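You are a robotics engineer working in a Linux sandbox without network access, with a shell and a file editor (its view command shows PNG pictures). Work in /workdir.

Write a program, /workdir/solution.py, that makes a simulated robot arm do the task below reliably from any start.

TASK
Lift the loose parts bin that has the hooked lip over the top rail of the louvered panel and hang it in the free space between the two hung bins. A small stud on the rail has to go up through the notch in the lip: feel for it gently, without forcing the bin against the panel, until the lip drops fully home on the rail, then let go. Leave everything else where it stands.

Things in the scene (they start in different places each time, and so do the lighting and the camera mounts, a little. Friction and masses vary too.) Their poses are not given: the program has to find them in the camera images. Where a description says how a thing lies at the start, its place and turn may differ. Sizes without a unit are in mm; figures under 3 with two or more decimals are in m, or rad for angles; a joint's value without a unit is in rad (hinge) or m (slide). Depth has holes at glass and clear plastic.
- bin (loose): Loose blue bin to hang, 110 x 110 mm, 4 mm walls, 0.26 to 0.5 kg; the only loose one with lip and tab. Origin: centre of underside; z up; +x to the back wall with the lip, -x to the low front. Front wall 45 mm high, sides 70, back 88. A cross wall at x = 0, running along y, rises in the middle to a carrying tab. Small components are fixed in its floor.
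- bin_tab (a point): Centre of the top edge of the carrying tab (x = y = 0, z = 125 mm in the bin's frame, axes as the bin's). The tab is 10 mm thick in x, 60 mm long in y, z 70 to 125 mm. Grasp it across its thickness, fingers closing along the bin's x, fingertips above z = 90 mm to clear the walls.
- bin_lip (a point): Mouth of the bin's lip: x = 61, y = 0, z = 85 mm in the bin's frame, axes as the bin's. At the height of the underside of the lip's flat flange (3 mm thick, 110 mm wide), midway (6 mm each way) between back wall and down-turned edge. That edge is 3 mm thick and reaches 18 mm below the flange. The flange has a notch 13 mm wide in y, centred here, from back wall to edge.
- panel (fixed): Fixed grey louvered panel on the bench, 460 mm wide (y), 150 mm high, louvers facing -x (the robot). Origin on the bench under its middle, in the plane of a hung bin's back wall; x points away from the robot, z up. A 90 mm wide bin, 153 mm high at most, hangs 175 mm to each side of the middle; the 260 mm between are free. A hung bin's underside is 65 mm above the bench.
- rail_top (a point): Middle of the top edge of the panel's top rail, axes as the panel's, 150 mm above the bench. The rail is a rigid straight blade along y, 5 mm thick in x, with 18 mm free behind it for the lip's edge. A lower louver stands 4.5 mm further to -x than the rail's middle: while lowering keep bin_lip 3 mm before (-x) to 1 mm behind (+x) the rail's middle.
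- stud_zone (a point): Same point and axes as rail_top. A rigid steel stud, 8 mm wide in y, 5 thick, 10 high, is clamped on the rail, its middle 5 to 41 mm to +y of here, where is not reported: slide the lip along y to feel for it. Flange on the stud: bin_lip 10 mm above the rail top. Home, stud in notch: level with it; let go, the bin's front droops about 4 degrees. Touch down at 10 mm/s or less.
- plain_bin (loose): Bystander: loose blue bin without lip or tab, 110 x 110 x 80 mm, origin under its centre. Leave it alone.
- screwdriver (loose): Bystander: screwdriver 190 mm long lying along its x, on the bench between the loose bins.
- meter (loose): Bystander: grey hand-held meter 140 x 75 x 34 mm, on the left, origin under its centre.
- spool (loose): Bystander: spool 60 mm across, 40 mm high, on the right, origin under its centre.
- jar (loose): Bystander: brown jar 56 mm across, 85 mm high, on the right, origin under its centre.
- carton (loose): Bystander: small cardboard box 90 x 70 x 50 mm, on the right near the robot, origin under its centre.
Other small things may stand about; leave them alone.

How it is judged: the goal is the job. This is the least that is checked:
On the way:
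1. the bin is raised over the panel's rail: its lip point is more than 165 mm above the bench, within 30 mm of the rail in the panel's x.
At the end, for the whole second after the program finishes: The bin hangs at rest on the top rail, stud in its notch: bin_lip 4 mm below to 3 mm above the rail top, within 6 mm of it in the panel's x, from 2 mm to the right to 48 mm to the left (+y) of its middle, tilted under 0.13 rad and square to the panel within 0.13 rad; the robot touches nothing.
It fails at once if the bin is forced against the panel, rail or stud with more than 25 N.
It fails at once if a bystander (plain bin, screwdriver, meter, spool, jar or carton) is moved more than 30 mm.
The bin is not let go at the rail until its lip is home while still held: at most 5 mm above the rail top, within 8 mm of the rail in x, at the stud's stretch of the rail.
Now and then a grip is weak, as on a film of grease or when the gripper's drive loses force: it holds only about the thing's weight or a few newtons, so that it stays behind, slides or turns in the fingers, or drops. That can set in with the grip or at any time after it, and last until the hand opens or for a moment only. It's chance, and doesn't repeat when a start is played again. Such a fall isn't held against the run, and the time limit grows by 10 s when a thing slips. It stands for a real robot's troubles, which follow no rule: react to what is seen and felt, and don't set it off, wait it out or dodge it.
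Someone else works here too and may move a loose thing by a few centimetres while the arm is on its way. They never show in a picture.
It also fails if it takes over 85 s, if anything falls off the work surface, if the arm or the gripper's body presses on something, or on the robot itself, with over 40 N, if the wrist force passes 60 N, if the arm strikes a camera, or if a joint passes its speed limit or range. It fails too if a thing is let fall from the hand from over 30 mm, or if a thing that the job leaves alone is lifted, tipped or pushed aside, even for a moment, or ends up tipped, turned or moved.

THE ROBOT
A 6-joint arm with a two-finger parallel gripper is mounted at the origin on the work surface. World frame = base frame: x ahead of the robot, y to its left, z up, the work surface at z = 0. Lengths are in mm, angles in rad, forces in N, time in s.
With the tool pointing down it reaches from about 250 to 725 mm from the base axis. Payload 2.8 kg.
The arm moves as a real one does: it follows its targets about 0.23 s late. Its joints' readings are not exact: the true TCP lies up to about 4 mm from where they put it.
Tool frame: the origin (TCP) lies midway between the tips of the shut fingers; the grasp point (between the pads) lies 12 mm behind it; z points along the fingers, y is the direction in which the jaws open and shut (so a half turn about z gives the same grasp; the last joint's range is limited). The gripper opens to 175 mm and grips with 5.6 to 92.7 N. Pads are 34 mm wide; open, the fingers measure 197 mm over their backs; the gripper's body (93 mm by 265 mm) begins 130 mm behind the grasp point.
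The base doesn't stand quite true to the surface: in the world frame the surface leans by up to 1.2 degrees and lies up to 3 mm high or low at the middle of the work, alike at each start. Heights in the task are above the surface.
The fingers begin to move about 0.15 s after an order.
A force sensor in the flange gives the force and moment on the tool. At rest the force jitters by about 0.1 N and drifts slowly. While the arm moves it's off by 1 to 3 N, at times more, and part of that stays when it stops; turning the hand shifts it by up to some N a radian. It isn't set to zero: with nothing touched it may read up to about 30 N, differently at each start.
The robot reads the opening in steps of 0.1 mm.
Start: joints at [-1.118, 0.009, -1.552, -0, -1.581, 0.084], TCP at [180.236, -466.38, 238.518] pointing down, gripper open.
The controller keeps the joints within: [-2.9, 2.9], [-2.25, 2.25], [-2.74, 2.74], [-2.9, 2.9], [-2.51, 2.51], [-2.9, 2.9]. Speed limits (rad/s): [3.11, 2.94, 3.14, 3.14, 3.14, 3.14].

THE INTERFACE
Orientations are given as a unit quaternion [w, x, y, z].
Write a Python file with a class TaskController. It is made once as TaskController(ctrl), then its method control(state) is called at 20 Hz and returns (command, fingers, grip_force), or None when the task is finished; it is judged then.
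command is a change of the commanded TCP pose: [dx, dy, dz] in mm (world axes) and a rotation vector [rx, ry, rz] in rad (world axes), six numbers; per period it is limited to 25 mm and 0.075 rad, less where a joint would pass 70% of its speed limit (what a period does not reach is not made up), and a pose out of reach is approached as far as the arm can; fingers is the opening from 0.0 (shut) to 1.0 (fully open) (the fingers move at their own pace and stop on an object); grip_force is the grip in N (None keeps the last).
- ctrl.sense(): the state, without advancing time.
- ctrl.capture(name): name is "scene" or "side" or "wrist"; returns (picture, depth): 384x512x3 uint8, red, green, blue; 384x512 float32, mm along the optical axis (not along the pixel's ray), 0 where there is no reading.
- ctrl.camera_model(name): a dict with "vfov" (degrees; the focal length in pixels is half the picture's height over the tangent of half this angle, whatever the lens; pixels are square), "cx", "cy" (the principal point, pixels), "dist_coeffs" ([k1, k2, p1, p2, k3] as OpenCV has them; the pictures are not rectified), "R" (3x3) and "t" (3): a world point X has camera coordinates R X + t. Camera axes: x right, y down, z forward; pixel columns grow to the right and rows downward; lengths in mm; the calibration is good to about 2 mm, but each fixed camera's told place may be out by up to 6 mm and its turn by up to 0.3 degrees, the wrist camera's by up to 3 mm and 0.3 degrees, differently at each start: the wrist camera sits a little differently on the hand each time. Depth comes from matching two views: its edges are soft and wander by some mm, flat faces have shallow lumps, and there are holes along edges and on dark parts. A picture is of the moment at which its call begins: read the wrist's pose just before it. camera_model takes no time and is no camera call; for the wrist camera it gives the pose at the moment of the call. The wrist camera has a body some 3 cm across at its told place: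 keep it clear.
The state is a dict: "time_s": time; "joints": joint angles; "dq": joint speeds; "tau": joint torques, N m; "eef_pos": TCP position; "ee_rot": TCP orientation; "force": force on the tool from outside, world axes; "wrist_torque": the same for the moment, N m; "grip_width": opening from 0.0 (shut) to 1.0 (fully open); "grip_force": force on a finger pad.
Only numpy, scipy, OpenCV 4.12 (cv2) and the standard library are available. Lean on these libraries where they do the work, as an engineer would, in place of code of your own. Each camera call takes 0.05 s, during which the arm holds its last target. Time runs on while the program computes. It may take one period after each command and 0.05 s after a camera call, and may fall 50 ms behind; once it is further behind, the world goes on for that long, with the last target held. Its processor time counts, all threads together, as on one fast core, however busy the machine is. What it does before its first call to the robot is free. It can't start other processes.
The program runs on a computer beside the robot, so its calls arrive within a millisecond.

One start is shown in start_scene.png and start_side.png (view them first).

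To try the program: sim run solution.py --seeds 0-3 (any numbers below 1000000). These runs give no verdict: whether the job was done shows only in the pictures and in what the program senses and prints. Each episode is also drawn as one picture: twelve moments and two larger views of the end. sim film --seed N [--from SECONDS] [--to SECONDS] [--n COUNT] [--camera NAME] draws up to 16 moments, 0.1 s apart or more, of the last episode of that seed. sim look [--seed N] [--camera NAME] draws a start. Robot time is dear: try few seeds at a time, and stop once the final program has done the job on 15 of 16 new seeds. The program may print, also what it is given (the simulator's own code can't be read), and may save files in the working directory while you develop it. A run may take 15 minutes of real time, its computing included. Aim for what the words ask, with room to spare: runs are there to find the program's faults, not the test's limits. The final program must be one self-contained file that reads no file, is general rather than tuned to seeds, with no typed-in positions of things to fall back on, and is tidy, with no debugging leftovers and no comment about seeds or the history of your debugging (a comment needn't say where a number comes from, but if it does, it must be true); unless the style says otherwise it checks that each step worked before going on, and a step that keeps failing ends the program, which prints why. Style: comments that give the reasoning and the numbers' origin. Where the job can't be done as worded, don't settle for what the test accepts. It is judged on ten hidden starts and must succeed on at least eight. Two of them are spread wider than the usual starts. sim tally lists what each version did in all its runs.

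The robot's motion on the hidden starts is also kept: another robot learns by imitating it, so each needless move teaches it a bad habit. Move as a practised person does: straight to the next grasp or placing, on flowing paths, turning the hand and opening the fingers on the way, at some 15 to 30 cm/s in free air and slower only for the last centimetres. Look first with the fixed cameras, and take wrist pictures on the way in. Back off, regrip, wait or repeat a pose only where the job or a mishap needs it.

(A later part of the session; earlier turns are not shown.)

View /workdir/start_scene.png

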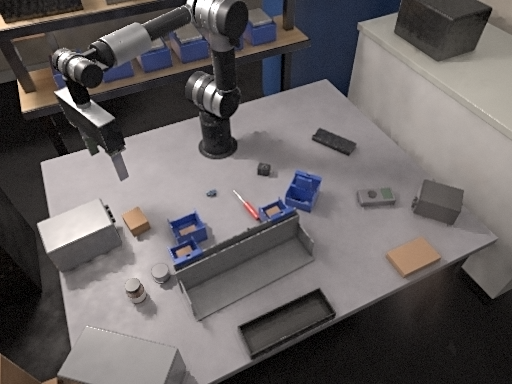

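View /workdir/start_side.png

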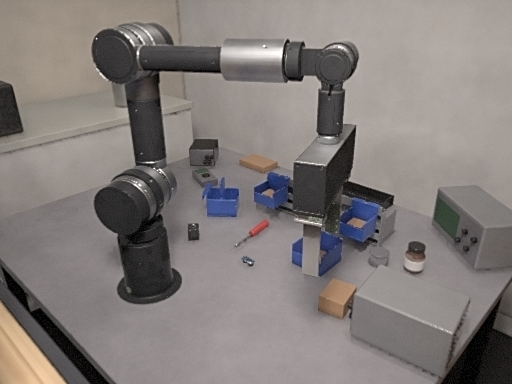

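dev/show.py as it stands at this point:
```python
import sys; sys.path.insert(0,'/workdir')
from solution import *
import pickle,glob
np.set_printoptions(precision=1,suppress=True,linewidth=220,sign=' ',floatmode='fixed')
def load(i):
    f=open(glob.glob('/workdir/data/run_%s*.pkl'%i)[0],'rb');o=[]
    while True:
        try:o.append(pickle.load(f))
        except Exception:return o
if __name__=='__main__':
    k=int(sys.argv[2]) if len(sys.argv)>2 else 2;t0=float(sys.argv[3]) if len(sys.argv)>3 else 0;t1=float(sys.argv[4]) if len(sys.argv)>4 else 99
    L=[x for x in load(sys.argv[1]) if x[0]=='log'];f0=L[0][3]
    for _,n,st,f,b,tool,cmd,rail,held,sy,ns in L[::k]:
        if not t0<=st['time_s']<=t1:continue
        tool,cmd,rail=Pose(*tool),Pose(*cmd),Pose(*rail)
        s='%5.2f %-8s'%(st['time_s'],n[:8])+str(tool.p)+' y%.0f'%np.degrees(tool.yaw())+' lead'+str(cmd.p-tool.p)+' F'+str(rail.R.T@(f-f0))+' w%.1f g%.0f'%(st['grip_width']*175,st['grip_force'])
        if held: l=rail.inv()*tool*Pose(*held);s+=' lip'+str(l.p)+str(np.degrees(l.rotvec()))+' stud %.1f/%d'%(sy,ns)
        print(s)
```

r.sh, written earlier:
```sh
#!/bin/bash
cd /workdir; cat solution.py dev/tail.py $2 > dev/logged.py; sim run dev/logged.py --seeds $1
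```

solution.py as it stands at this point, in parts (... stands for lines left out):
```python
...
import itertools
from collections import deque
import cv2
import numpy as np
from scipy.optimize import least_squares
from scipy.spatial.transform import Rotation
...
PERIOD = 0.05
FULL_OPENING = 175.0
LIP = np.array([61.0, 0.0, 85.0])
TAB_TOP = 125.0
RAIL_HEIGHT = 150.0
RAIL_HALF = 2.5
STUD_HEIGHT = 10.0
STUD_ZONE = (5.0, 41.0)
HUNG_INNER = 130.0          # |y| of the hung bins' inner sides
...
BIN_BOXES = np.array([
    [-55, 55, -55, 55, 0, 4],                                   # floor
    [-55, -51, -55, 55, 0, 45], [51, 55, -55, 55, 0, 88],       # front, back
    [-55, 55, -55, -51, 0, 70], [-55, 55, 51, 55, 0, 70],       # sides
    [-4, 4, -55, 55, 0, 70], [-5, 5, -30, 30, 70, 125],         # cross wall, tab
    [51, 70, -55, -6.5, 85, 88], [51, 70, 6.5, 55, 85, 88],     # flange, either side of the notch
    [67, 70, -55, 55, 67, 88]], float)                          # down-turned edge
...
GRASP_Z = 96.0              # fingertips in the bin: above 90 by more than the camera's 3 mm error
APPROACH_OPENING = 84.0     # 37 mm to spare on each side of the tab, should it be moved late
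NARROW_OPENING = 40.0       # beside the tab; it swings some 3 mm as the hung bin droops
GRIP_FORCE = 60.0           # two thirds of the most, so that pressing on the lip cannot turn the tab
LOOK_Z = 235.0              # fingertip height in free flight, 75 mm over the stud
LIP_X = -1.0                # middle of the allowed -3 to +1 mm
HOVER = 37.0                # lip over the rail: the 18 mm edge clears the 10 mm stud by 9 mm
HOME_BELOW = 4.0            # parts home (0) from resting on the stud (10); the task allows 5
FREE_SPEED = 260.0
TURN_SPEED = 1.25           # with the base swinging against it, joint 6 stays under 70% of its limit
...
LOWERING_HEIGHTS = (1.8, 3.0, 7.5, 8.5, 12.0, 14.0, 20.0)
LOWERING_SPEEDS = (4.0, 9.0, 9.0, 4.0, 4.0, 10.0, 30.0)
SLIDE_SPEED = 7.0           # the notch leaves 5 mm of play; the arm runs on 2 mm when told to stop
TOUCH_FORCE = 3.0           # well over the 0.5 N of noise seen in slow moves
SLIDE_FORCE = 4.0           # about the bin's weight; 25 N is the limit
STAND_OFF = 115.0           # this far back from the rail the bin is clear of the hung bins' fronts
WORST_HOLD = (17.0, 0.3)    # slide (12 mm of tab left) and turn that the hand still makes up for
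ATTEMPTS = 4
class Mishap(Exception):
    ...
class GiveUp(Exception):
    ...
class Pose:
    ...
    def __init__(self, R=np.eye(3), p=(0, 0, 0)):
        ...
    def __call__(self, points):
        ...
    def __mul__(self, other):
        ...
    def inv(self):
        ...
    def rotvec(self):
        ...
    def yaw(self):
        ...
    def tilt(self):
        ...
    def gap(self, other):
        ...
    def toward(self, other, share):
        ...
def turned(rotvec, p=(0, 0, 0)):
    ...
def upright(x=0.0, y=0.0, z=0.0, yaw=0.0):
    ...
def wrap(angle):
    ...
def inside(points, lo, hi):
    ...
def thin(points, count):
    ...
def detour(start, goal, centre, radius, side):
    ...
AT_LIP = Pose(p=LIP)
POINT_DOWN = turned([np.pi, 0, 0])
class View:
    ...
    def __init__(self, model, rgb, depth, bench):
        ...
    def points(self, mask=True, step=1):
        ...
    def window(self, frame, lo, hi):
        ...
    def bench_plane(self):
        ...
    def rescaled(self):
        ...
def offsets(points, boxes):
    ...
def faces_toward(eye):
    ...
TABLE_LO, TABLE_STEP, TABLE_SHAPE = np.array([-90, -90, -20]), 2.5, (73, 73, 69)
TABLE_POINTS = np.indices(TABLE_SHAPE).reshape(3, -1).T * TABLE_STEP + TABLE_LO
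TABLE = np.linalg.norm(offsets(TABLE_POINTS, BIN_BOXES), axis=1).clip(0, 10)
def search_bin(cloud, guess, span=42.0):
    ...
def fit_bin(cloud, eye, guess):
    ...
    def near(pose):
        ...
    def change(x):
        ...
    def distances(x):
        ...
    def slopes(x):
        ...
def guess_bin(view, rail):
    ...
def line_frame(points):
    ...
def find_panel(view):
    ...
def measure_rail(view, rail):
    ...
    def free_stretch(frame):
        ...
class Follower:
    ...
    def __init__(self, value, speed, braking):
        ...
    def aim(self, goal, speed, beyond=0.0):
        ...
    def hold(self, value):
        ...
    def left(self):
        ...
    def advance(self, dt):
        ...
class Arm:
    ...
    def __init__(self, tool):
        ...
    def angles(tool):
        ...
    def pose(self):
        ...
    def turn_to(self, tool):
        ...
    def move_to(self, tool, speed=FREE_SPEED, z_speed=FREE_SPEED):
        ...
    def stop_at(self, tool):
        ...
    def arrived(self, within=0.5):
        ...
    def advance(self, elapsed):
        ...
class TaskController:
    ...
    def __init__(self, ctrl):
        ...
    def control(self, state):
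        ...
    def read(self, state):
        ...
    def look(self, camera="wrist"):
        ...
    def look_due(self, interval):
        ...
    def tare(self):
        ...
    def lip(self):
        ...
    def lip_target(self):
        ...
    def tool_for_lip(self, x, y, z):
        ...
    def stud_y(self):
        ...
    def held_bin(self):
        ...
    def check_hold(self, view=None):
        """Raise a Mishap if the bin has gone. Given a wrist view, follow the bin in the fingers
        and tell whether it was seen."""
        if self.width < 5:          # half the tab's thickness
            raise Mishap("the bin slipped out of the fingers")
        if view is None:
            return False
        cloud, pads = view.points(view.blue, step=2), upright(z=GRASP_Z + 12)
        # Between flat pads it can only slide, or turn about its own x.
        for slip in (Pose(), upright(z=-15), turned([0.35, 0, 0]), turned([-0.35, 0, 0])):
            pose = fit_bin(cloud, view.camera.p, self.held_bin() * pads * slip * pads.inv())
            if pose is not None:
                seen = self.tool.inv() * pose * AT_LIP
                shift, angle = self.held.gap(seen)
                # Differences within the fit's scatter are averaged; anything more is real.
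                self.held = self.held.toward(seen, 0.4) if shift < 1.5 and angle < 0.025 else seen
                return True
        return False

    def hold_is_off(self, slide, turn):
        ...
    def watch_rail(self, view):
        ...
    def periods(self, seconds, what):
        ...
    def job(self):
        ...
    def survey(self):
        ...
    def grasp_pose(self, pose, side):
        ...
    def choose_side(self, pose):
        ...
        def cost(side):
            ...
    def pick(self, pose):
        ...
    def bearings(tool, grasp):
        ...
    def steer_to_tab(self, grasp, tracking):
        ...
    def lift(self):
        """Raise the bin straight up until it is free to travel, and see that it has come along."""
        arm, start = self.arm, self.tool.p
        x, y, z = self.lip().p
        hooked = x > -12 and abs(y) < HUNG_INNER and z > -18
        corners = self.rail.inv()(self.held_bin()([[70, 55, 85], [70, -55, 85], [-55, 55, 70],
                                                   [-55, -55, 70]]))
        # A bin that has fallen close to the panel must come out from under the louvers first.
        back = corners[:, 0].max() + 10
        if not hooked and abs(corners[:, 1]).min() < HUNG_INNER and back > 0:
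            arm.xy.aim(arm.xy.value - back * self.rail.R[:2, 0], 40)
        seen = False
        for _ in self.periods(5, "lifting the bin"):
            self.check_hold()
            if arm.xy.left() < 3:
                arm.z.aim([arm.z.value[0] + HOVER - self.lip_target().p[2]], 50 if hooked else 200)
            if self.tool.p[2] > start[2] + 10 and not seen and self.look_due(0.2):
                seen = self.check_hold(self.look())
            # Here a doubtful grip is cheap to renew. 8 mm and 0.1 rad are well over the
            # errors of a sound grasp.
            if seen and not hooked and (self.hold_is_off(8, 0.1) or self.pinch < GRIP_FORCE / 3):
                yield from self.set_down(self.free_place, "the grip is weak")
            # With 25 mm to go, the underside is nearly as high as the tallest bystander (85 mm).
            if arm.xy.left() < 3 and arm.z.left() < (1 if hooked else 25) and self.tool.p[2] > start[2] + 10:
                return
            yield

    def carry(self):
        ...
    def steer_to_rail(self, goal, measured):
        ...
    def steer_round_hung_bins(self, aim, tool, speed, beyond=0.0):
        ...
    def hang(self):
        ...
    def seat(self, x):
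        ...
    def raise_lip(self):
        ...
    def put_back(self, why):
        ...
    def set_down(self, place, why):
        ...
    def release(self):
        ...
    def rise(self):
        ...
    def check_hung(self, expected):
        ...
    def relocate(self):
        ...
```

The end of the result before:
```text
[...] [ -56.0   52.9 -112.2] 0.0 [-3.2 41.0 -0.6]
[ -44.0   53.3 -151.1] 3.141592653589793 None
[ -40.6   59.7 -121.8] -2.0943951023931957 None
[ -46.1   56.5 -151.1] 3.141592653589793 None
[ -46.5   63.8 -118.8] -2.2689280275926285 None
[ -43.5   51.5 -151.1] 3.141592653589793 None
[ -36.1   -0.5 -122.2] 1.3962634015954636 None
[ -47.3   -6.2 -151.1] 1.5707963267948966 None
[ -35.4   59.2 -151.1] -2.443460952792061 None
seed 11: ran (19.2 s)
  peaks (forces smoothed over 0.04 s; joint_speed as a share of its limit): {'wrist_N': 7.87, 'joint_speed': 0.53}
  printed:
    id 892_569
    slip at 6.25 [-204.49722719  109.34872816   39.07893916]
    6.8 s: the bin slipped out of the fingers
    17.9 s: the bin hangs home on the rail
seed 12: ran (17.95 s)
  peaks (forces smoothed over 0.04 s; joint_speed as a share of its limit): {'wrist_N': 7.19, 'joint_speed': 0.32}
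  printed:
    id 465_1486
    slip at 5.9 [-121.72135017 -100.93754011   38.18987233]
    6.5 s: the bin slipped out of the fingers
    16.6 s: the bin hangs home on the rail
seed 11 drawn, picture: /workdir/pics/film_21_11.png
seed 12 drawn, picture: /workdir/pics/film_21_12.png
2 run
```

```bash
cd /workdir/dev; python3 summ.py 892_ 465_; python3 show.py 465_ 2 5.8 11.5; cd ..; sim film --seed 12 --from 5.8 --to 11 --n 12 --camera wrist
```

```text
892_       pick 0.0 lift 4.7 carr 5.2 put_ 6.5 rise 6.8 pick 7.5 lift 9.7 carr 10.3 seat 12.4 rele 16.8 rise 17.1  17.9 | clear 42 home[-0.6 11.0 -1.5] stud 10.8/9 Fmax[  2.3   0.6  10.5] j6 1.5 end[-0.7 12.7 -0.4][ 0.1 -3.4  1.0] bad 0/24
465_       pick 0.0 lift 3.5 carr 4.0 put_ 6.2 rise 6.5 pick 7.2 lift 9.4 carr 10.0 seat 11.4 rele 15.6 rise 15.8  16.6 | clear 10 home[-0.7 16.7 -1.2] stud 16.6/7 Fmax[ 1.4  0.8  7.0] j6 1.3 end[-2.0 17.7 -1.0][ 0.2 -2.8  0.3] bad 0/23
 5.85 carry   [ 386.9   35.9  201.0] y84 lead[13.7 56.7 -1.5] F[ 5.1  0.9 -3.8] w9.9 g60 lip[-123.6 -111.7   38.4][ 0.1 -0.0 -0.7] stud 18.1/1
 5.95 carry   [ 392.2   55.9  200.9] y84 lead[11.0 62.8 -1.3] F[ 4.8 -0.7 -5.1] w9.9 g60 lip[-120.7  -90.7   38.2][ 0.0  0.1 -0.3] stud 18.2/2
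 6.10 carry   [ 398.0   86.1  201.5] y85 lead[11.4 51.3 -2.0] F[ 4.4  0.1  0.9] w13.4 g0 lip[-118.0  -59.7   38.9][ 0.0  0.1  0.0] stud 18.2/2
 6.25 put_back[ 402.9  114.1  202.6] y85 lead[14.2 38.6 -3.0] F[ 3.1  1.7  0.3] w15.9 g0 lip[-115.4  -28.7   -5.2][ 0.1  0.6  0.4] stud 18.2/2
 6.35 put_back[ 406.9  129.6  202.6] y84 lead[13.2 27.8 -3.0] F[ 4.0  0.0 -0.3] w16.0 g0 lip[-113.0  -13.1   -5.2][ 0.1  0.6  0.1] stud 18.2/2
 6.45 rise    [ 412.0  142.5  202.6] y83 lead[ 8.9 14.0 -1.5] F[ 4.6  0.7 -0.7] w3.7 g0 lip[-109.3   -1.6   -5.3][ 0.1  0.6 -1.7] stud 18.2/2
 6.55 rise    [ 415.7  150.9  202.2] y79 lead[ 5.5  5.1  7.9] F[ 3.2  1.0 -0.6] w0.4 g0 lip[-106.7    3.1   -5.7][ 0.1  0.6 -5.4] stud 18.2/2
 6.65 rise    [ 418.3  154.5  203.3] y74 lead[  2.9   1.4  23.2] F[ 3.5 -0.7 -0.3] w6.0 g0 lip[-105.0    2.0   -4.5][  0.2   0.6 -10.2] stud 18.2/2
 6.75 rise    [ 420.1  155.8  209.3] y70 lead[  1.0   0.1  32.2] F[ 4.2  0.0 -0.4] w27.9 g0 lip[-104.0   -1.0    1.6][  0.3   0.5 -14.6] stud 18.2/2
 6.85 rise    [ 420.8  156.1  220.9] y66 lead[ 0.4 -0.2 31.2] F[ 3.8  0.5 -0.4] w38.5 g0 lip[-104.3   -3.9   13.2][  0.3   0.4 -17.8] stud 18.2/2
 6.95 rise    [ 421.4  156.3  234.4] y64 lead[-0.2 -0.4 24.3] F[ 4.6  0.8 -0.4] w39.8 g0 lip[-104.2   -5.5   26.7][  0.4   0.4 -19.7] stud 18.2/2
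 7.05 rise    [ 421.7  156.3  246.2] y63 lead[-0.5 -0.4 15.5] F[ 4.6  0.0 -0.4] w39.9 g0 lip[-104.3   -6.6   38.6][  0.4   0.4 -20.8] stud 18.2/2
 7.15 rise    [ 421.6  156.2  254.2] y63 lead[-0.5 -0.3  8.3] F[ 3.2 -0.9  0.1] w40.1 g0 lip[-104.6   -7.3   46.5][  0.3   0.4 -21.3] stud 18.2/2
 7.30 pick    [ 421.3  156.0  260.0] y63 lead[ 6.0 -2.8 -4.6] F[ 3.4 -0.6 -0.0] w40.1 g0 lip[-105.1   -7.9   52.2][  0.2   0.5 -21.6] stud 18.2/2
 7.40 pick    [ 421.6  156.0  261.1] y63 lead[ 14.6  -6.6 -20.0] F[ 2.5  0.0  1.0] w40.1 g0 lip[-104.9   -7.6   53.2][  0.1   0.6 -21.2] stud 18.2/2
 7.55 pick    [ 427.7  153.5  255.5] y65 lead[ 14.1  -6.3 -30.4] F[ 4.6 -0.2  0.6] w67.4 g0 lip[-98.7  -7.3  46.8][ -0.4   1.5 -18.8] stud 18.2/2
 7.70 pick    [ 435.3  150.4  241.9] y70 lead[  8.7  -4.8 -32.8] F[ 4.8 -0.0  1.0] w83.3 g0 lip[-91.8  -5.1  30.9][ -1.1   3.8 -13.8] stud 18.2/2
 7.80 pick    [ 439.4  148.4  230.4] y74 lead[  4.9  -3.0 -37.2] F[ 3.6  0.7  0.9] w84.0 g0 lip[-88.9  -3.0  17.4][-1.7  5.8 -9.8] stud 18.2/2
 7.95 pick    [ 443.1  146.3  212.0] y81 lead[  1.1  -1.0 -31.9] F[ 4.3  0.3 -0.0] w84.0 g0 lip[-87.9   1.6  -4.1][-2.1  9.1 -3.2] stud 18.2/2
 8.10 pick    [ 444.1  145.6  194.5] y87 lead[ -0.4  -0.0 -29.6] F[ 3.4  0.6 -0.6] w84.0 g0 lip[-90.0   6.6 -24.2][-2.1 11.9  2.6] stud 18.2/2
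 8.20 pick    [ 444.3  145.4  184.2] y90 lead[ -4.4  -0.4 -36.5] F[ 4.7  0.6 -0.5] w84.0 g0 lip[-91.7   9.2 -35.7][-2.1 13.4  5.6] stud 18.2/2
 8.35 pick    [ 442.2  145.0  168.1] y93 lead[ -5.8  -0.3 -31.5] F[ 4.0  0.7 -0.2] w84.0 g0 lip[-96.5  11.5 -53.2][-2.0 15.2  8.9] stud 18.2/2
 8.50 pick    [ 440.1  145.5  151.5] y95 lead[ -7.7  -1.0 -28.5] F[ 4.3  1.3 -0.9] w84.0 g0 lip[-99.9  13.8 -70.5][-1.7 16.0 10.8] stud 18.2/2
 8.60 pick    [ 437.4  144.9  141.3] y96 lead[ -7.5  -0.8 -27.4] F[ 3.9  0.5 -0.3] w84.0 g0 lip[-103.0   13.5  -80.9][-1.6 16.3 11.4] stud 18.2/2
 8.75 pick    [ 433.1  143.6  126.5] y96 lead[ -3.5   0.5 -15.8] F[ 4.1  1.4 -0.8] w84.0 g0 lip[-107.4   12.1  -95.8][-1.5 16.5 11.8] stud 18.2/2
 8.85 pick    [ 431.1  143.6  119.1] y96 lead[-1.5  0.5 -9.3] F[ 3.6  0.7 -1.1] w84.0 g0 lip[-109.5   12.2 -103.2][-1.4 16.5 11.9] stud 18.2/2
 8.95 pick    [ 430.1  143.7  114.3] y96 lead[-0.5  0.3 -4.6] F[ 3.5  0.3 -0.8] w68.4 g0 lip[-110.5   12.4 -108.0][-1.4 16.5 12.0] stud 18.2/2
 9.05 pick    [ 429.8  143.9  111.9] y96 lead[-0.2  0.1 -2.2] F[ 3.9  1.4 -0.4] w46.2 g0 lip[-110.8   12.7 -110.3][-1.3 16.4 12.0] stud 18.2/2
 9.15 pick    [ 429.8  144.1  110.9] y96 lead[-0.2 -0.0 -1.2] F[ 4.0  0.7 -0.0] w40.8 g0 lip[-110.8   12.9 -111.3][-1.3 16.4 12.0] stud 18.2/2
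 9.25 pick    [ 429.8  144.1  110.4] y96 lead[-0.1 -0.1 -0.8] F[ 3.7  0.6  0.2] w24.5 g0 lip[-110.8   13.0 -111.7][-1.2 16.4 12.0] stud 18.2/2
 9.35 pick    [ 429.9  144.3  110.2] y96 lead[-0.3 -0.2 -0.5] F[ 4.0  1.1  2.0] w9.9 g60 lip[-110.6   13.2 -112.0][-1.2 16.3 12.1] stud 18.2/2
 9.45 lift    [ 429.9  144.3  110.1] y96 lead[-0.3 -0.2  4.5] F[ 3.5  0.8  1.7] w9.9 g60 lip[-97.6  14.5 -67.6][-0.9 15.4 12.0] stud 18.2/2
 9.55 lift    [ 429.9  144.3  110.1] y96 lead[-0.3 -0.2 17.6] F[ 3.6  0.7  1.9] w9.9 g60 lip[-97.6  14.5 -67.6][-0.9 15.4 12.0] stud 18.2/2
 9.65 lift    [ 429.1  144.0  111.1] y96 lead[  0.5   0.1  36.1] F[ 4.1  1.5 -7.0] w9.9 g60 lip[-98.4  14.1 -66.8][-0.9 15.5 12.0] stud 18.2/2
 9.75 lift    [ 427.8  143.4  120.0] y96 lead[  1.8   0.6  47.2] F[ 3.6  0.8 -7.4] w9.9 g60 lip[-99.8  13.4 -58.1][-1.0 15.7 12.0] stud 18.2/2
 9.90 lift    [ 429.9  143.9  145.4] y96 lead[-0.3  0.1 43.4] F[ 3.6  0.3 -4.3] w9.9 g60 lip[-98.3  12.5 -33.1][-1.5 15.5 11.9] stud 18.2/2
10.00 carry   [ 430.4  143.9  161.3] y96 lead[  1.9   0.7  40.9] F[ 3.9  0.7 -5.2] w9.9 g60 lip[-98.3  12.5 -17.9][-1.4 15.4 11.7] stud 17.7/3
10.15 carry   [ 430.7  143.9  183.7] y96 lead[ 11.2   2.8  20.4] F[ 3.1  1.1 -4.5] w9.9 g60 lip[-97.9  12.4   4.6][-1.3 15.4 11.6] stud 17.7/3
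10.30 carry   [ 433.8  145.0  197.5] y95 lead[ 22.8   3.8   4.2] F[ 2.8  0.0 -6.1] w9.9 g60 lip[-94.1  11.8  18.9][-1.3 14.3 10.7] stud 16.9/4
10.40 carry   [ 441.0  146.3  202.4] y94 lead[29.1  3.4 -1.2] F[ 3.5  0.5 -3.1] w9.9 g60 lip[-86.2  13.0  25.7][-1.3 12.1  9.0] stud 16.5/5
10.55 carry   [ 454.1  148.5  202.9] y91 lead[28.2  1.5 -1.7] F[ 3.3  0.5 -4.3] w9.9 g60 lip[-71.5  13.6  30.4][-1.0  8.1  6.0] stud 16.5/5
10.70 carry   [ 468.5  149.6  203.1] y88 lead[27.3  0.7 -2.0] F[ 3.7  0.6 -4.3] w9.9 g60 lip[-55.5  13.6  34.3][-0.6  4.5  3.4] stud 16.9/6
10.80 carry   [ 477.6  150.0  203.4] y86 lead[29.9  0.5 -2.3] F[ 3.4 -0.0 -4.4] w9.9 g60 lip[-45.7  13.4  36.5][-0.2  2.7  2.1] stud 16.6/7
10.95 carry   [ 491.1  150.9  202.6] y85 lead[24.3 -0.2 -1.6] F[ 3.0  0.6 -4.5] w9.9 g60 lip[-31.9  14.5  37.6][-0.0  1.0  0.9] stud 16.6/7
11.10 carry   [ 504.3  151.9  202.0] y85 lead[16.2 -1.1 -1.0] F[ 4.1  0.5 -4.5] w9.9 g60 lip[-18.7  16.4  37.7][ 0.1  0.3  0.4] stud 16.6/7
11.20 carry   [ 511.4  151.5  201.1] y85 lead[10.4 -0.7 -0.1] F[ 4.5 -0.4 -5.4] w9.9 g60 lip[-11.6  16.4  36.9][-0.0  0.2  0.1] stud 16.6/7
11.35 carry   [ 518.2  150.9  200.7] y84 lead[ 3.7 -0.1  0.3] F[ 4.0  0.6 -4.7] w9.9 g60 lip[-4.8 16.3 36.6][-0.1  0.1 -0.1] stud 16.6/7
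11.50 seat    [ 520.7  150.6  201.1] y84 lead[ 1.2  0.2 -3.6] F[ 3.7  0.3 -4.4] w9.9 g60 lip[-2.2 16.5 37.0][-0.0  0.0  0.2] stud 16.6/7
picture: /workdir/pics/part_0_12.png
```

View /workdir/pics/part_0_12.png

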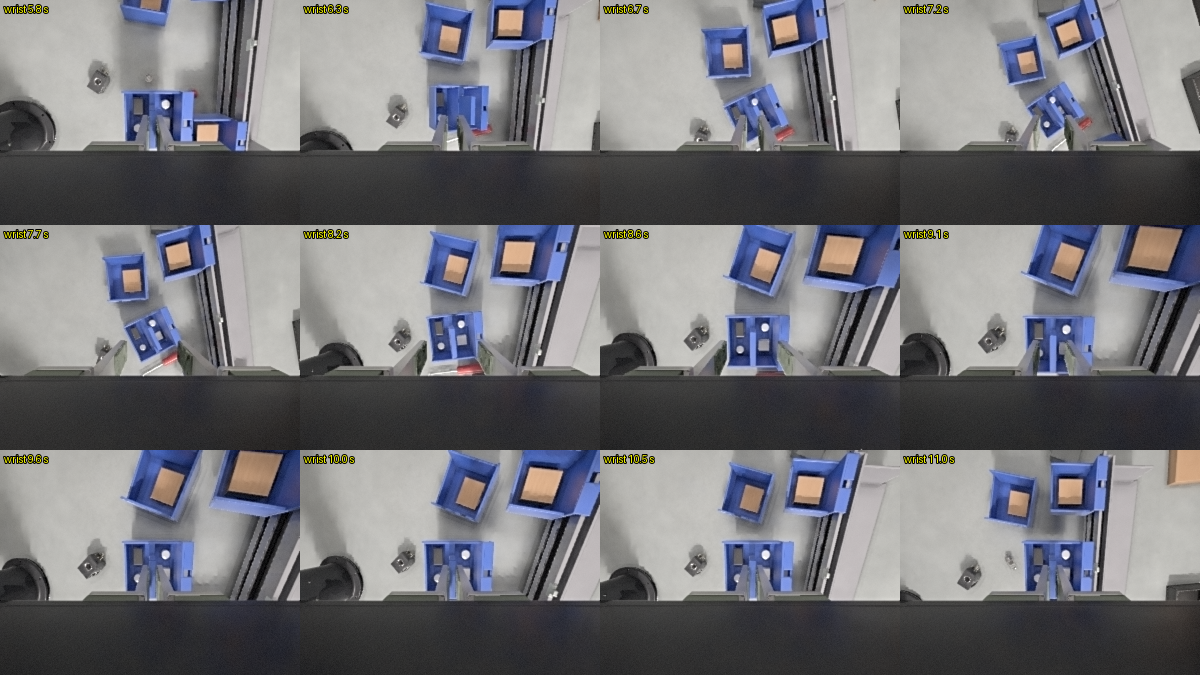

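```bash
cd /workdir; python3 - <<'E'
s=open('solution.py').read()
def rep(a,b):
    global s
    assert s.count(a)==1,a
    s=s.replace(a,b)
rep('''0.025 else seen
                return True''','''0.025 else seen
                if self.hold_is_off(TAB_TOP - GRASP_Z, np.pi):
                    raise Mishap("the bin has slid out of the fingers")
                return True''')
rep("arm.z.aim([arm.z.value[0] + HOVER - self.lip_target().p[2]], 50 if hooked else 200)","arm.z.aim(height, 50 if hooked else 200)")
rep('''        seen = False
        for _ in self.periods(5''','''        height, seen = np.maximum(self.tool_for_lip(0, 0, HOVER).p[2:], start[2] + 30), False
        for _ in self.periods(5''')
open('solution.py','w').write(s)
E
cd dev; cat > t5.py <<'E'
from show import *
for i in sys.argv[1:]:
    L=[x for x in load(i) if x[0]=='log'];F=Pose(*L[-1][7]);o=[]
    E=np.array([[x,y,0] for x in np.linspace(-55,55,12) for y in(-55,55)]+[[x,y,0] for y in np.linspace(-55,55,12) for x in(-55,55)])
    for l in L:
        if l[1] in('carry','put_back'):
            b=F.inv()*Pose(*l[5])*Pose(*l[8])*AT_LIP.inv();p=b(E);p[:,1]=abs(p[:,1]);o.append((np.linalg.norm(offsets(p,np.array([[-95,0,130,220,-999,999],[0,140,150,232,-999,999]])),axis=1).min(),l[2]['time_s'],b.p,np.degrees(b.yaw())))
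    print(min(o,key=lambda x:x[0]),o[0])
E
python3 t5.py 465_ 597_
(cat h_drop.py; echo 'TICKS=6;OPEN=13;COND=lambda s:abs(s.lip().p[0])<3 and s.lip().p[2]<34') > h2.py
(cat h_drop.py h_off.py; echo 'TICKS=12;OPEN=13;COND=lambda s:abs(s.lip().p[0])<3 and s.lip().p[2]<36.5') > h3.py
(cat h_drop.py; echo 'TICKS=5;OPEN=11;COND=lambda s:s.arm.z.value[0]>100') > h4.py
cat > h5.py <<'E'
_h=Base.hang
def hang(s):
    if not hasattr(s,'once'):
        s.once=1
        yield from s.put_back('test')
    yield from _h(s)
TaskController.hang=hang
E
cd ..; ./r.sh 13 dev/h2.py;./r.sh 14 dev/h3.py;./r.sh 15 dev/h4.py;./r.sh 2 dev/h5.py
```

```text
(np.float64(10.38955660626454), 5.2, array([-176.1, -253.6,  -47.3]), np.float64(-24.371535635894336)) (np.float64(78.39206364307094), 4.05, array([ -58.5, -375.1, -107.2]), np.float64(-75.38553118153436))
(np.float64(21.7021866275098), 7.7, array([-141.9,   43.8,  -45.8]), np.float64(11.538656814271368)) (np.float64(161.84791977978858), 4.15, array([-297.1, -335.6, -148.6]), np.float64(144.96720786837844))
seed 13: ran (11.6 s)
  peaks (forces smoothed over 0.04 s; joint_speed as a share of its limit): {'wrist_N': 7.35, 'joint_speed': 0.25}; upsets: ['bin was moved 32 mm at 3.3 s']
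  printed:
    id 285_2608
    slip at 8.9 [-0.89724926  8.46473231 32.74985008]
    10.2 s: the bin hangs home on the rail
seed 13 drawn, picture: /workdir/pics/film_22_13.png
1 run
seed 14: ran (18.0 s)
  peaks (forces smoothed over 0.04 s; joint_speed as a share of its limit): {'wrist_N': 10.02, 'joint_speed': 0.36}
  printed:
    id 737_564
    slip at 9.45 [-1.51204472 30.60237156 36.15009229]
    16.6 s: the bin hangs home on the rail
seed 14 drawn, picture: /workdir/pics/film_23_14.png
1 run
seed 15: ran (17.6 s, 0.05 s of it while the program computed)
  peaks (forces smoothed over 0.04 s; joint_speed as a share of its limit): {'wrist_N': 6.82, 'joint_speed': 0.34}
  printed:
    id 262_232
    slip at 5.1 [-301.20302843  290.8773377   -63.33735522]
    5.6 s: the bin slipped out of the fingers
    16.2 s: the bin hangs home on the rail
seed 15 drawn, picture: /workdir/pics/film_24_15.png
1 run
seed 2: stopped at 19.05 s: the program stopped with an error, or used up its computing time (19.05 s)
  peaks (forces smoothed over 0.04 s; joint_speed as a share of its limit): {'wrist_N': 7.21, 'joint_speed': 0.63}; upsets: ['bin was moved 19 mm at 2.0 s']
  printed:
    Traceback (most recent call last):
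      File "/workdir/dev/logged.py", line 965, in control
        r=super().control(st)
      File "/workdir/dev/logged.py", line 494, in control
        next(self.plan)
        ~~~~^^^^^^^^^^^
      File "/workdir/dev/logged.py", line 598, in job
        yield from self.carry()
      File "/workdir/dev/logged.py", line 753, in carry
        view = self.look()
      File "/workdir/dev/logged.py", line 953, in look
        st=s.ctrl.sense(); v=super().look(camera); return v
                             ~~~~~~~~~~~~^^^^^^^^
      File "/workdir/dev/logged.py", line 519, in look
        return View(model, *self.ctrl.capture(camera), self.bench)
                            ~~~~~~~~~~~~~~~~~^^^^^^^^
      File "/workdir/dev/logged.py", line 962, in capture
        x=c.sense();m=c.camera_model(n);r=c.capture(n);pickle.dump(('pic',n,x,m)+tuple(r),s.f);return r
                                                       ~~~~~~~~~~~^^^^^^^^^^^^^^^^^^^^^^^^^^^^
    OSError: [Errno 27] File too large
    id 44_415
    13.7 s: test
seed 2 drawn, picture: /workdir/pics/film_25_2.png
1 run
```

```bash
cd /workdir/dev; wc -l ../solution.py; python3 summ.py 285_ 737_ 262_232; python3 show.py 285_ 2 3 5.2;python3 show.py 285_ 1 8.8 9.7; python3 show.py 737_ 3 9.4| cut -c1-15,42-175; python3 show.py 44_ 5 8.5
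```

```text
945 ../solution.py
285_       pick 0.0 lift 5.3 carr 5.8 seat 8.4 rele 9.2 rise 9.6  10.2 | clear 47 home[-1.8  8.8 -3.2] stud 8.5/6 Fmax[ nan  nan  nan] j6 2.0 end[-3.6 10.3 -0.2][-0.0 -3.4 -0.2] bad 0/13
737_       pick 0.0 lift 3.8 carr 4.3 seat 9.2 rele 15.6 rise 15.9  16.6 | clear 23 home[-0.0 27.0 -0.7] stud 30.1/11 Fmax[  4.8   2.1  12.5] j6 1.7 end[-2.7 27.5 -0.4][-0.2 -3.3  0.4] bad 0/35
262_232    pick 0.0 lift 5.0 set_ 5.5 rise 5.6 pick 6.0 lift 7.8 carr 8.3 seat 11.2 rele 15.2 rise 15.5  16.2 | clear 48 home[-0.6 24.9 -0.5] stud 24.9/5 Fmax[ 1.4  0.8  7.6] j6 1.4 end[-3.1 25.3  0.2][-0.4 -3.4 -0.5] bad 0/20
 3.05 pick    [ 408.7  151.7  237.2] y-50 lead[22.7 73.6 -2.2] F[-0.5 -1.3 -0.3] w84.0 g0
 3.20 pick    [ 420.0  186.7  236.9] y-50 lead[17.4 63.9 -6.9] F[ 0.5 -1.4  0.0] w84.0 g0
 3.35 pick    [ 429.7  220.4  236.1] y-49 lead[ 14.4  59.2 -21.1] F[ 0.1  0.3  0.3] w84.0 g0
 3.45 pick    [ 434.9  241.4  232.1] y-48 lead[ 13.0  60.2 -36.7] F[ 0.3 -2.0  1.2] w84.0 g0
 3.60 pick    [ 442.2  272.1  218.4] y-48 lead[  4.6  40.5 -38.7] F[ 0.5 -0.7  0.3] w84.0 g0
 3.75 pick    [ 445.7  295.9  199.0] y-48 lead[ -2.7  20.7 -34.1] F[-0.5  0.8  0.5] w84.0 g0
 3.85 pick    [ 446.6  306.8  187.3] y-48 lead[ -5.5   4.2 -30.6] F[-0.0 -0.2 -0.3] w84.0 g0
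 4.00 pick    [ 443.7  313.3  170.7] y-48 lead[ -3.1  -5.3 -23.2] F[ 0.2 -1.2 -0.2] w84.0 g0
 4.15 pick    [ 441.0  311.4  157.1] y-48 lead[ -0.6  -3.9 -23.4] F[ 0.7 -1.0 -0.9] w84.0 g0
 4.25 pick    [ 439.9  310.1  149.2] y-48 lead[  0.5  -2.8 -29.2] F[ 0.0 -0.7  0.7] w84.0 g0
 4.40 pick    [ 440.3  308.8  137.5] y-48 lead[  0.1  -1.5 -28.3] F[ 0.3 -2.0  0.6] w84.0 g0
 4.55 pick    [ 440.8  308.1  123.2] y-48 lead[ -0.0  -0.6 -22.9] F[ 0.4 -1.8  0.3] w84.0 g0
 4.65 pick    [ 440.5  307.5  113.7] y-48 lead[  0.3   0.0 -16.5] F[ 0.1 -1.7 -0.1] w84.0 g0
 4.75 pick    [ 440.6  307.4  106.0] y-48 lead[ 0.2  0.1 -9.6] F[-0.2 -1.4 -0.5] w78.5 g0
 4.85 pick    [ 440.5  307.3  100.9] y-48 lead[ 0.3  0.2 -4.6] F[ 0.2 -1.0 -0.2] w56.5 g0
 4.95 pick    [ 440.7  307.4   98.5] y-48 lead[ 0.1  0.1 -2.2] F[ 0.3 -1.4  0.1] w42.2 g0
 5.05 pick    [ 440.8  307.5   97.5] y-48 lead[-0.0 -0.0 -1.2] F[ 0.2 -1.6  0.6] w40.2 g0
 5.15 pick    [ 440.9  307.6   97.1] y-48 lead[-0.1 -0.1 -0.8] F[ 0.7 -1.3  0.3] w24.3 g0
 8.80 seat    [ 639.7   59.2  196.9] y-94 lead[ 0.5  0.2 -9.6] F[-0.1  1.9 -4.2] w9.9 g60 lip[-1.5  8.3 35.6][-0.0  0.0  0.0] stud 8.5/6
 8.85 seat    [ 640.2   59.3  195.7] y-94 lead[ 0.1  0.1 -9.9] F[ 1.1  2.1 -4.0] w9.9 g60 lip[-1.0  8.4 34.4][-0.0 -0.0  0.0] stud 8.5/6
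 8.90 seat    [ 640.3   59.4  194.0] y-94 lead[-0.1  0.1 -9.7] F[ 0.5  1.8 -4.1] w9.9 g60 lip[-0.9  8.5 32.7][-0.0 -0.0  0.0] stud 8.5/6
 8.95 seat    [ 640.2   59.4  192.1] y-94 lead[ -0.0   0.1 -10.0] F[-0.1  2.0 -4.8] w9.9 g60 lip[-1.0  8.4 30.7][ 0.0  0.0  0.0] stud 8.5/6
 9.05 seat    [ 640.0   59.4  188.5] y-94 lead[ 0.2  0.1 -7.9] F[ 1.2  2.6 -5.0] w9.9 g60 lip[-1.2  8.4 27.1][-0.0  0.1  0.0] stud 8.5/6
 9.10 seat    [ 640.2   59.4  187.3] y-94 lead[ 0.0  0.1 -8.1] F[ 0.6  1.8 -0.3] w11.7 g0 lip[-1.0  8.4 26.0][-0.0  0.0  0.0] stud 8.5/6
 9.15 release [ 639.8   59.4  186.0] y-94 lead[ 0.0  0.0  0.0] F[-1.6  6.6  3.1] w12.6 g1 lip[-2.0  8.8  0.1][ 0.3 -0.8 -1.5] stud 8.5/6
 9.25 release [ 639.6   59.4  183.3] y-94 lead[ 0.2  0.0  2.7] F[-2.0  1.8  1.4] w13.0 g1 lip[-2.2  8.8 -2.6][ 0.3 -0.8 -1.5] stud 8.5/6
 9.30 release [ 639.6   59.5  182.3] y-94 lead[ 0.2 -0.0  3.7] F[-1.5  1.9  0.4] w13.0 g1 lip[-2.2  8.8 -3.6][ 0.3 -0.8 -1.4] stud 8.5/6
 9.35 release [ 639.6   59.4  182.3] y-94 lead[ 0.2  0.0  3.8] F[-1.8  1.9  1.4] w13.0 g1 lip[-2.2  8.8 -3.7][ 0.3 -0.8 -1.4] stud 8.5/6
 9.40 release [ 639.6   59.5  182.2] y-94 lead[ 0.2 -0.0  3.8] F[-2.2  2.3  1.3] w13.0 g1 lip[-2.2  8.8 -3.7][ 0.3 -0.8 -1.4] stud 8.5/6
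 9.45 release [ 639.6   59.5  182.3] y-94 lead[ 0.2 -0.0  3.8] F[-3.0  2.0 -0.1] w13.0 g2 lip[-2.2  8.8 -3.6][ 0.3 -0.8 -1.4] stud 8.5/6
 9.50 release [ 640.0   59.5  182.7] y-94 lead[-0.2 -0.1  3.4] F[ 0.6  1.6 -1.4] w18.6 g1 lip[-1.8  8.8 -3.2][ 0.3 -0.8 -1.5] stud 8.5/6
 9.55 rise    [ 640.4   59.6  183.3] y-94 lead[-0.6 -0.1  4.2] F[ 1.2  2.2 -0.2] w28.6 g0 lip[-1.4  8.9 -2.5][ 0.3 -0.9 -1.5] stud 8.5/6
 9.60 rise    [ 640.5   59.6  183.9] y-94 lead[-0.7 -0.1  7.2] F[ 1.1  1.9  0.3] w36.0 g0 lip[-1.3  8.9 -1.9][ 0.3 -0.9 -1.5] stud 8.5/6
 9.65 rise    [ 640.3   59.5  184.4] y-94 lead[-0.5 -0.1 12.2] F[ 0.9  2.1 -0.3] w38.6 g0 lip[-1.5  8.9 -1.5][ 0.3 -0.9 -1.5] stud 8.5/6
 9.70 rise    [ 640.0   59.5  184.9] y-94 lead[-0.2 -0.0 19.2] F[ 1.1  1.7 -0.4] w39.5 g0 lip[-1.7  8.8 -1.0][ 0.3 -0.8 -1.5] stud 8.5/6
 9.50 seat    [lead[ 0.0 -0.3 -9.7] F[ 1.1  1.3 -1.9] w9.9 g60 lip[-1.0 30.5 35.0][ 0.1 -0.0  0.0] stud 30.1/11
 9.70 seat    [lead[ 0.2  0.3 -0.0] F[ 2.7  0.7  0.4] w12.6 g0 lip[-0.8 30.6  9.3][-2.0  0.7  1.5] stud 30.1/11
 9.90 seat    [lead[ 0.1  1.9  3.7] F[-0.7  1.4  1.0] w13.0 g1 lip[-1.1 30.1  5.5][-2.1  0.7  1.5] stud 30.1/11
10.05 seat    [lead[-0.6  2.9  3.0] F[ 0.4  1.0 -1.0] w13.0 g0 lip[-0.6 30.0  6.2][-2.1  0.7  1.4] stud 30.1/11
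10.20 seat    [lead[-0.4  2.9  1.7] F[ 0.2  1.2 -1.0] w13.0 g0 lip[-1.2 27.7  8.6][-5.2 -1.4  0.2] stud 30.1/11
10.40 seat    [lead[ 0.7  2.2  1.3] F[-0.3 -0.1  0.1] w9.6 g60 lip[-1.9 29.5  8.8][-5.2 -1.3  0.3] stud 30.1/11
10.55 seat    [lead[ 1.1 -0.3  0.5] F[ 1.1  0.8 -2.0] w9.6 g60 lip[-1.5 30.6  9.2][-5.2 -1.4  0.3] stud 30.1/11
10.70 seat    [lead[ 0.3 -4.2 -2.9] F[-0.2  1.9 -2.8] w9.6 g60 lip[  0.1  34.4  10.6][-5.6 -0.8 -0.1] stud 30.1/11
10.90 seat    [lead[-1.3 -3.7 -3.5] F[ 1.0  2.4 -1.4] w9.6 g60 lip[  0.8  33.7   9.0][-2.8 -0.1 -0.2] stud 30.1/11
11.10 seat    [lead[-0.3  1.4  0.3] F[-3.1  2.7  7.0] w9.6 g60 lip[-0.7 31.1  8.3][-0.7 -0.4 -0.2] stud 30.1/11
11.25 seat    [lead[-0.7  2.5 -0.3] F[ 0.1  0.1  1.1] w9.6 g60 lip[-0.4 31.0  8.8][-0.3 -0.5 -0.2] stud 30.1/11
11.40 seat    [lead[-0.4  1.2 -1.6] F[ 0.8  1.2 -0.1] w9.6 g60 lip[-0.5 32.5  8.9][-0.0 -0.4 -0.1] stud 30.1/11
11.65 seat    [lead[-0.3  2.0  0.1] F[-1.2  1.4  7.8] w9.6 g60 lip[-0.6 32.9  8.8][-0.0 -0.6  0.1] stud 30.1/11
11.80 seat    [lead[-0.5  3.0  0.1] F[-0.5  1.0  4.3] w9.6 g60 lip[-0.6 32.8  8.8][-0.0 -0.4  0.0] stud 30.1/11
11.95 seat    [lead[-0.4  1.5 -0.0] F[ 0.6  0.2  2.8] w9.6 g60 lip[-0.6 33.2  8.8][-0.0 -0.4 -0.1] stud 30.1/11
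12.15 seat    [lead[-0.1 -0.8 -0.2] F[ 1.1  0.6  1.6] w9.6 g60 lip[-0.5 34.2  9.1][ 0.0 -0.6 -0.1] stud 30.1/11
12.30 seat    [lead[-0.0 -1.3 -0.7] F[ 1.8  0.5  1.6] w9.6 g60 lip[-0.5 34.2  9.1][ 0.0 -0.6 -0.1] stud 30.1/11
12.45 seat    [lead[ 0.0 -1.2 -2.1] F[ 1.0  0.4  2.3] w9.6 g60 lip[-0.7 34.3  9.1][ 0.1 -0.4 -0.0] stud 30.1/11
12.65 seat    [lead[ 0.4 -2.5  0.4] F[-1.1  1.1  8.7] w9.6 g61 lip[-0.8 34.4  8.5][ 0.1 -0.3  0.1] stud 30.1/11
12.80 seat    [lead[ 0.3 -3.5  0.1] F[ 0.1  0.6  4.0] w9.6 g61 lip[-0.7 34.4  8.8][ 0.1 -0.2  0.1] stud 30.1/11
12.95 seat    [lead[ 0.2 -4.1  0.0] F[ 0.6  3.0  3.6] w9.6 g61 lip[-0.5 33.9  8.9][ 0.1 -0.2  0.2] stud 30.1/11
13.15 seat    [lead[ 0.1 -3.0 -0.1] F[ 1.2  3.3  2.7] w9.6 g60 lip[-0.5 31.7  9.3][ 0.1 -0.5  0.1] stud 30.1/11
13.30 seat    [lead[ 0.3 -2.6 -0.1] F[ 1.2  2.7  2.5] w9.6 g60 lip[-0.7 30.2  9.3][ 0.1 -0.5  0.0] stud 30.1/11
13.45 seat    [lead[ 0.7 -1.4 -0.2] F[-0.4  1.3 -2.3] w9.6 g60 lip[-1.3 28.6  8.9][ 0.1 -0.4 -0.0] stud 30.1/11
13.65 seat    [lead[ 0.4 -0.1 -1.2] F[ 0.9  1.9 -2.1] w9.6 g60 lip[-1.5 27.3  7.7][ 0.1  0.2  0.0] stud 30.1/11
13.80 seat    [lead[ 0.4  0.1 -2.2] F[ 1.3  1.2 -2.1] w9.6 g60 lip[-1.6 27.2  7.4][ 0.1  0.3  0.0] stud 30.1/11
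13.95 seat    [lead[ 0.7  0.1 -1.4] F[ 0.9  1.5 -3.0] w9.6 g60 lip[-1.8 27.1  5.1][ 0.1  0.3  0.0] stud 30.1/11
14.15 seat    [lead[ 0.2  0.1 -2.1] F[ 1.4  1.6 -2.0] w9.6 g60 lip[-1.5 27.2  4.2][ 0.0  0.4  0.2] stud 30.1/11
14.30 seat    [lead[ 0.2  0.1 -1.9] F[ 1.2  1.5 -2.6] w9.6 g60 lip[-1.3 27.2  3.4][ 0.0  0.2  0.1] stud 30.1/11
14.45 seat    [lead[ 0.1  0.1 -1.7] F[ 1.2  1.7 -2.5] w9.6 g60 lip[-1.2 27.1  2.7][ 0.0  0.0  0.1] stud 30.1/11
14.65 seat    [lead[ 0.1  0.3 -1.2] F[ 1.1  1.2 -2.4] w9.6 g60 lip[-1.2 27.0  1.4][ 0.2  0.2  0.1] stud 30.1/11
14.80 seat    [lead[ 0.1  0.5 -1.2] F[ 1.0  1.4 -2.8] w9.6 g60 lip[-1.2 26.7  0.9][ 0.1  0.1 -0.0] stud 30.1/11
14.95 seat    [lead[ 0.0  1.0 -1.4] F[ 1.0  1.8 -2.0] w9.6 g60 lip[-1.2 26.1  0.5][ 0.1  0.0 -0.1] stud 30.1/11
15.15 seat    [lead[-0.0  1.2 -1.3] F[ 1.3  1.1 -1.3] w9.6 g60 lip[-1.2 25.7 -0.4][-0.0  0.1 -0.2] stud 30.1/11
15.30 seat    [lead[-0.1  1.2 -1.5] F[ 0.8  1.1 -0.1] w9.6 g60 lip[-1.1 25.7 -0.7][-0.0  0.0 -0.2] stud 30.1/11
15.45 seat    [lead[-0.2  0.8 -1.7] F[ 0.5  0.7  1.2] w9.6 g60 lip[-0.9 26.2 -1.1][-0.0 -0.0 -0.1] stud 30.1/11
15.70 release [lead[ 0.0 -0.0  0.1] F[ 0.8 -0.0  3.9] w9.6 g60 lip[-0.5 26.9 -1.0][ 0.0 -0.6 -0.0] stud 30.1/11
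15.85 release [lead[-0.4 -0.1 -0.2] F[ 0.9  1.4 -0.1] w15.0 g0 lip[-0.0 27.0 -0.7][ 0.0 -0.6 -0.0] stud 30.1/11
16.00 rise    [lead[-0.3 -0.1 10.2] F[ 0.5  1.7 -0.1] w38.1 g0 lip[-0.2 27.0 -0.7][ 0.0 -0.5  0.0] stud 30.1/11
16.15 rise    [lead[ 0.3 -0.1 30.7] F[ 0.9  1.5 -1.3] w39.9 g0 lip[-0.9 27.2  2.6][ 0.1 -0.3  0.1] stud 30.1/11
16.30 rise    [lead[ 0.1 -0.0 32.3] F[ 1.0  1.7 -1.4] w40.1 g0 lip[-0.7 27.1 17.5][ 0.1 -0.3  0.1] stud 30.1/11
16.45 rise    [lead[-0.7  0.1 20.5] F[ 1.5  0.6  0.1] w40.1 g0 lip[  0.1  26.8  37.0][ 0.0 -0.4  0.1] stud 30.1/11
16.60 rise    [lead[-0.6  0.2  8.3] F[ 1.3  1.9  0.1] w40.1 g0 lip[  0.0  26.7  50.7][ 0.0 -0.4  0.0] stud 30.1/11
 8.60 put_back[ 459.4   59.3  197.6] y-97 lead[-43.9   6.0  -0.8] F[ 0.6 -1.3 -5.1] w9.9 g60 lip[-44.9  26.2  38.1][ 0.1 -0.3 -0.1] stud 26.7/5
 8.85 put_back[ 420.3   63.4  197.8] y-96 lead[-39.1 -17.2  -1.1] F[-1.0 -0.2 -4.3] w9.9 g60 lip[-84.2  26.1  38.3][ 0.1 -0.3  0.5] stud 26.7/5
 9.10 put_back[ 386.4   45.9  198.0] y-87 lead[-25.9 -56.5  -1.2] F[-1.2  0.6 -4.5] w9.9 g60 lip[-116.6   14.7   38.6][ 0.0 -0.3 10.2] stud 26.7/5
 9.35 put_back[365.3  -7.1 198.0] y-70 lead[-22.7 -66.0  -1.3] F[ 0.9  1.0 -3.7] w9.9 g60 lip[-136.6  -24.0   38.6][-0.3 -0.4 26.6] stud 26.7/5
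 9.60 put_back[347.4 -69.4 197.9] y-53 lead[-19.2 -66.9  -1.1] F[ 1.0 -0.5 -5.3] w9.9 g60 lip[-157.5  -72.9   38.3][-0.6 -0.4 44.3] stud 26.7/5
 9.85 put_back[ 330.8 -131.7  197.6] y-36 lead[  5.7 -68.6  -0.8] F[-1.4  1.8 -5.0] w9.9 g60 lip[-180.3 -126.1   37.5][-0.6 -0.1 60.9] stud 26.7/5
10.10 put_back[ 337.8 -194.3  198.5] y-26 lead[ 31.2 -61.8  -1.7] F[-0.6  1.3 -5.1] w9.9 g60 lip[-175.4 -183.1   38.3][-0.7  0.0 71.0] stud 26.7/5
10.35 put_back[ 367.6 -249.9  199.1] y-23 lead[ 52.9 -45.2  -2.3] F[-1.2  1.3 -4.9] w9.9 g60 lip[-142.1 -233.5   38.8][-0.7  0.1 74.1] stud 26.7/5
10.60 put_back[ 416.7 -290.1  199.3] y-22 lead[ 64.0 -27.1  -2.5] F[-0.8  2.4 -4.6] w9.9 g60 lip[ -88.8 -267.1   39.1][-0.7  0.1 74.6] stud 26.7/5
10.85 put_back[ 475.1 -317.3  199.2] y-22 lead[ 48.3 -14.7  -2.4] F[ 0.1  1.2 -4.3] w9.9 g60 lip[ -27.4 -286.9   38.9][-0.9 -0.1 74.5] stud 26.7/5
11.10 put_back[ 518.4 -332.7  198.2] y-22 lead[24.4 -6.2 -1.4] F[-0.4  2.0 -4.5] w9.9 g60 lip[  17.4 -296.7   37.9][-0.9 -0.1 74.6] stud 26.7/5
11.40 set_down[ 540.5 -339.7  195.4] y-22 lead[  5.0  -0.1 -24.2] F[ 1.1  1.4 -3.0] w9.9 g60 lip[  40.3 -300.9   35.2][-0.7  0.0 74.6] stud 26.7/5
11.70 set_down[ 545.3 -340.1  170.4] y-22 lead[  0.3   0.3 -32.1] F[-0.0  2.2 -4.0] w9.9 g60 lip[  45.0 -300.7   10.3][-0.6 -0.0 74.7] stud 26.7/5
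12.00 set_down[ 545.7 -339.9  137.1] y-22 lead[  0.1   0.1 -23.0] F[ 0.3  1.6 -3.8] w9.9 g60 lip[  45.2 -300.4  -23.0][-0.5 -0.1 74.6] stud 26.7/5
12.30 set_down[ 545.8 -339.6  114.6] y-22 lead[-0.2 -0.2 -9.7] F[ 0.1  2.0 -4.2] w9.9 g60 lip[  45.4 -300.1  -45.5][-0.5 -0.0 74.7] stud 26.7/5
12.60 set_down[ 545.8 -339.6  105.5] y-22 lead[-0.3 -0.1 -4.2] F[-0.4  1.5 -4.8] w9.9 g60 lip[  45.6 -300.2  -54.5][-0.5 -0.0 74.6] stud 26.7/5
12.90 set_down[ 545.7 -339.6  101.6] y-22 lead[-0.2 -0.1 -3.0] F[-0.3  2.0 -4.3] w9.9 g60 lip[  45.5 -300.2  -58.5][-0.5  0.0 74.6] stud 26.7/5
13.20 set_down[ 545.6 -339.6   98.8] y-22 lead[-0.1 -0.1 -2.9] F[-0.1  2.0 -4.3] w9.9 g60 lip[  45.2 -300.2  -61.3][-0.6 -0.1 74.8] stud 26.7/5
13.50 release [ 545.7 -339.7   96.7] y-22 lead[-0.1  0.0  0.0] F[-0.1  2.9  4.8] w9.9 g60 lip[  45.4 -300.3  -63.5][-0.6 -0.0 74.6] stud 26.7/5
13.75 rise    [ 545.8 -340.0   96.5] y-22 lead[-0.1  0.3  5.2] F[-0.3  2.2  0.6] w34.6 g0 lip[  45.5 -300.5  -63.7][-0.6 -0.0 74.6] stud 26.7/5
14.00 rise    [ 544.3 -339.2  100.7] y-22 lead[ 1.3 -0.6 36.9] F[-0.5  1.5 -2.1] w39.9 g0 lip[  43.8 -299.9  -59.4][-0.3  0.2 74.6] stud 26.7/5
14.25 rise    [ 546.3 -340.1  134.6] y-22 lead[-0.7  0.4 20.4] F[ 0.0  2.1  0.4] w40.1 g0 lip[  46.0 -300.5  -25.6][-0.6 -0.0 74.7] stud 26.7/5
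14.55 pick    [ 545.9 -339.7  154.0] y-22 lead[-0.0 -0.0 -0.5] F[-0.4  2.1 -0.4] w40.1 g0 lip[  45.5 -300.2   -6.2][-0.6 -0.0 74.7] stud 26.7/5
14.85 pick    [ 546.2 -339.9  155.3] y-22 lead[ -0.3   0.1 -24.3] F[-0.2  2.0 -0.1] w77.8 g0 lip[  45.6 -300.3   -4.8][-0.5  0.1 74.8] stud 26.7/5
15.20 pick    [ 545.9 -339.4  128.1] y-23 lead[ -0.3  -0.5 -25.1] F[-0.0  2.9  0.0] w84.0 g0 lip[  45.7 -300.0  -32.0][-0.2  0.1 74.3] stud 26.7/5
15.50 pick    [ 545.6 -339.6  103.8] y-22 lead[ 0.2 -0.5 -7.8] F[-0.5  2.4  0.3] w78.5 g0 lip[  45.2 -300.1  -56.2][-0.2  0.1 74.6] stud 26.7/5
15.75 pick    [ 545.8 -340.1   97.3] y-22 lead[ 0.0  0.0 -1.4] F[-0.5  2.1  0.3] w40.8 g0 lip[  45.4 -300.6  -62.7][-0.2  0.1 74.7] stud 26.7/5
16.00 lift    [ 546.0 -340.2   96.6] y-22 lead[-0.1  0.1  0.8] F[-0.7  2.6  2.5] w9.9 g60 lip[  45.6 -300.7  -62.7][-0.3  0.0 74.9] stud 26.7/5
16.25 lift    [ 545.4 -339.8   97.0] y-22 lead[ 0.4 -0.3 36.4] F[ 0.2  2.1 -5.8] w9.9 g60 lip[  45.0 -300.5  -62.2][-0.1  0.1 74.9] stud 26.7/5
16.55 carry   [ 546.5 -340.4  139.0] y-22 lead[-1.9  0.8 40.6] F[ 0.9  1.2 -4.6] w9.9 g60 lip[  45.9 -300.9  -20.6][-0.2 -0.0 74.9] stud 26.7/5
16.80 carry   [ 543.3 -339.3  175.3] y-24 lead[-30.5  10.9  20.1] F[ 0.6  1.2 -4.6] w9.9 g60 lip[  44.3 -300.6   15.6][-0.2  0.0 73.3] stud 26.7/5
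17.10 carry   [ 511.2 -328.2  195.6] y-36 lead[-59.0  21.1   1.0] F[ 2.2  2.9 -4.8] w9.9 g60 lip[  22.8 -298.4   35.8][-0.2  0.0 61.4] stud 26.7/5
17.40 carry   [ 448.4 -306.4  200.3] y-54 lead[-54.4  27.3  -3.6] F[ 1.0  0.6 -4.1] w9.9 g60 lip[ -26.9 -296.3   40.4][-0.2  0.1 42.9] stud 26.7/5
17.70 carry   [ 387.6 -273.6  200.1] y-74 lead[-36.9  42.5  -3.4] F[-1.7 -0.8 -5.7] w9.9 g60 lip[ -79.9 -288.6   40.2][-0.2  0.1 23.2] stud 26.7/5
17.95 carry   [ 353.9 -234.4  200.1] y-87 lead[-24.6  64.2  -3.3] F[-0.9 -2.2 -4.7] w9.9 g60 lip[-114.0 -267.2   40.4][-0.2 -0.1 10.1] stud 26.7/5
18.25 carry   [ 332.7 -167.5  200.2] y-95 lead[ 2.1 67.9 -3.5] F[-0.8 -1.8 -4.1] w9.9 g60 lip[-142.3 -212.7   40.8][ 0.1 -0.3  1.4] stud 26.7/5
18.55 carry   [340.9 -94.0 199.8] y-97 lead[15.8 62.5 -3.1] F[-1.4 -0.2 -5.9] w9.9 g60 lip[-143.2 -140.3   40.5][ 0.1 -0.4 -0.0] stud 26.7/5
18.90 carry   [360.1 -19.1 199.1] y-97 lead[19.1 52.5 -2.7] F[-0.0  0.2 -5.0] w9.9 g60 lip[-133.8  -64.1   39.7][ 0.1  0.0 -0.2] stud 26.8/5
numpy/_core/fromnumeric.py:3860: RuntimeWarning: Mean of empty slice.
  return _methods._mean(a, axis=axis, dtype=dtype,
numpy/_core/_methods.py:144: RuntimeWarning: invalid value encountered in scalar divide
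  ret = ret.dtype.type(ret / rcount)
```

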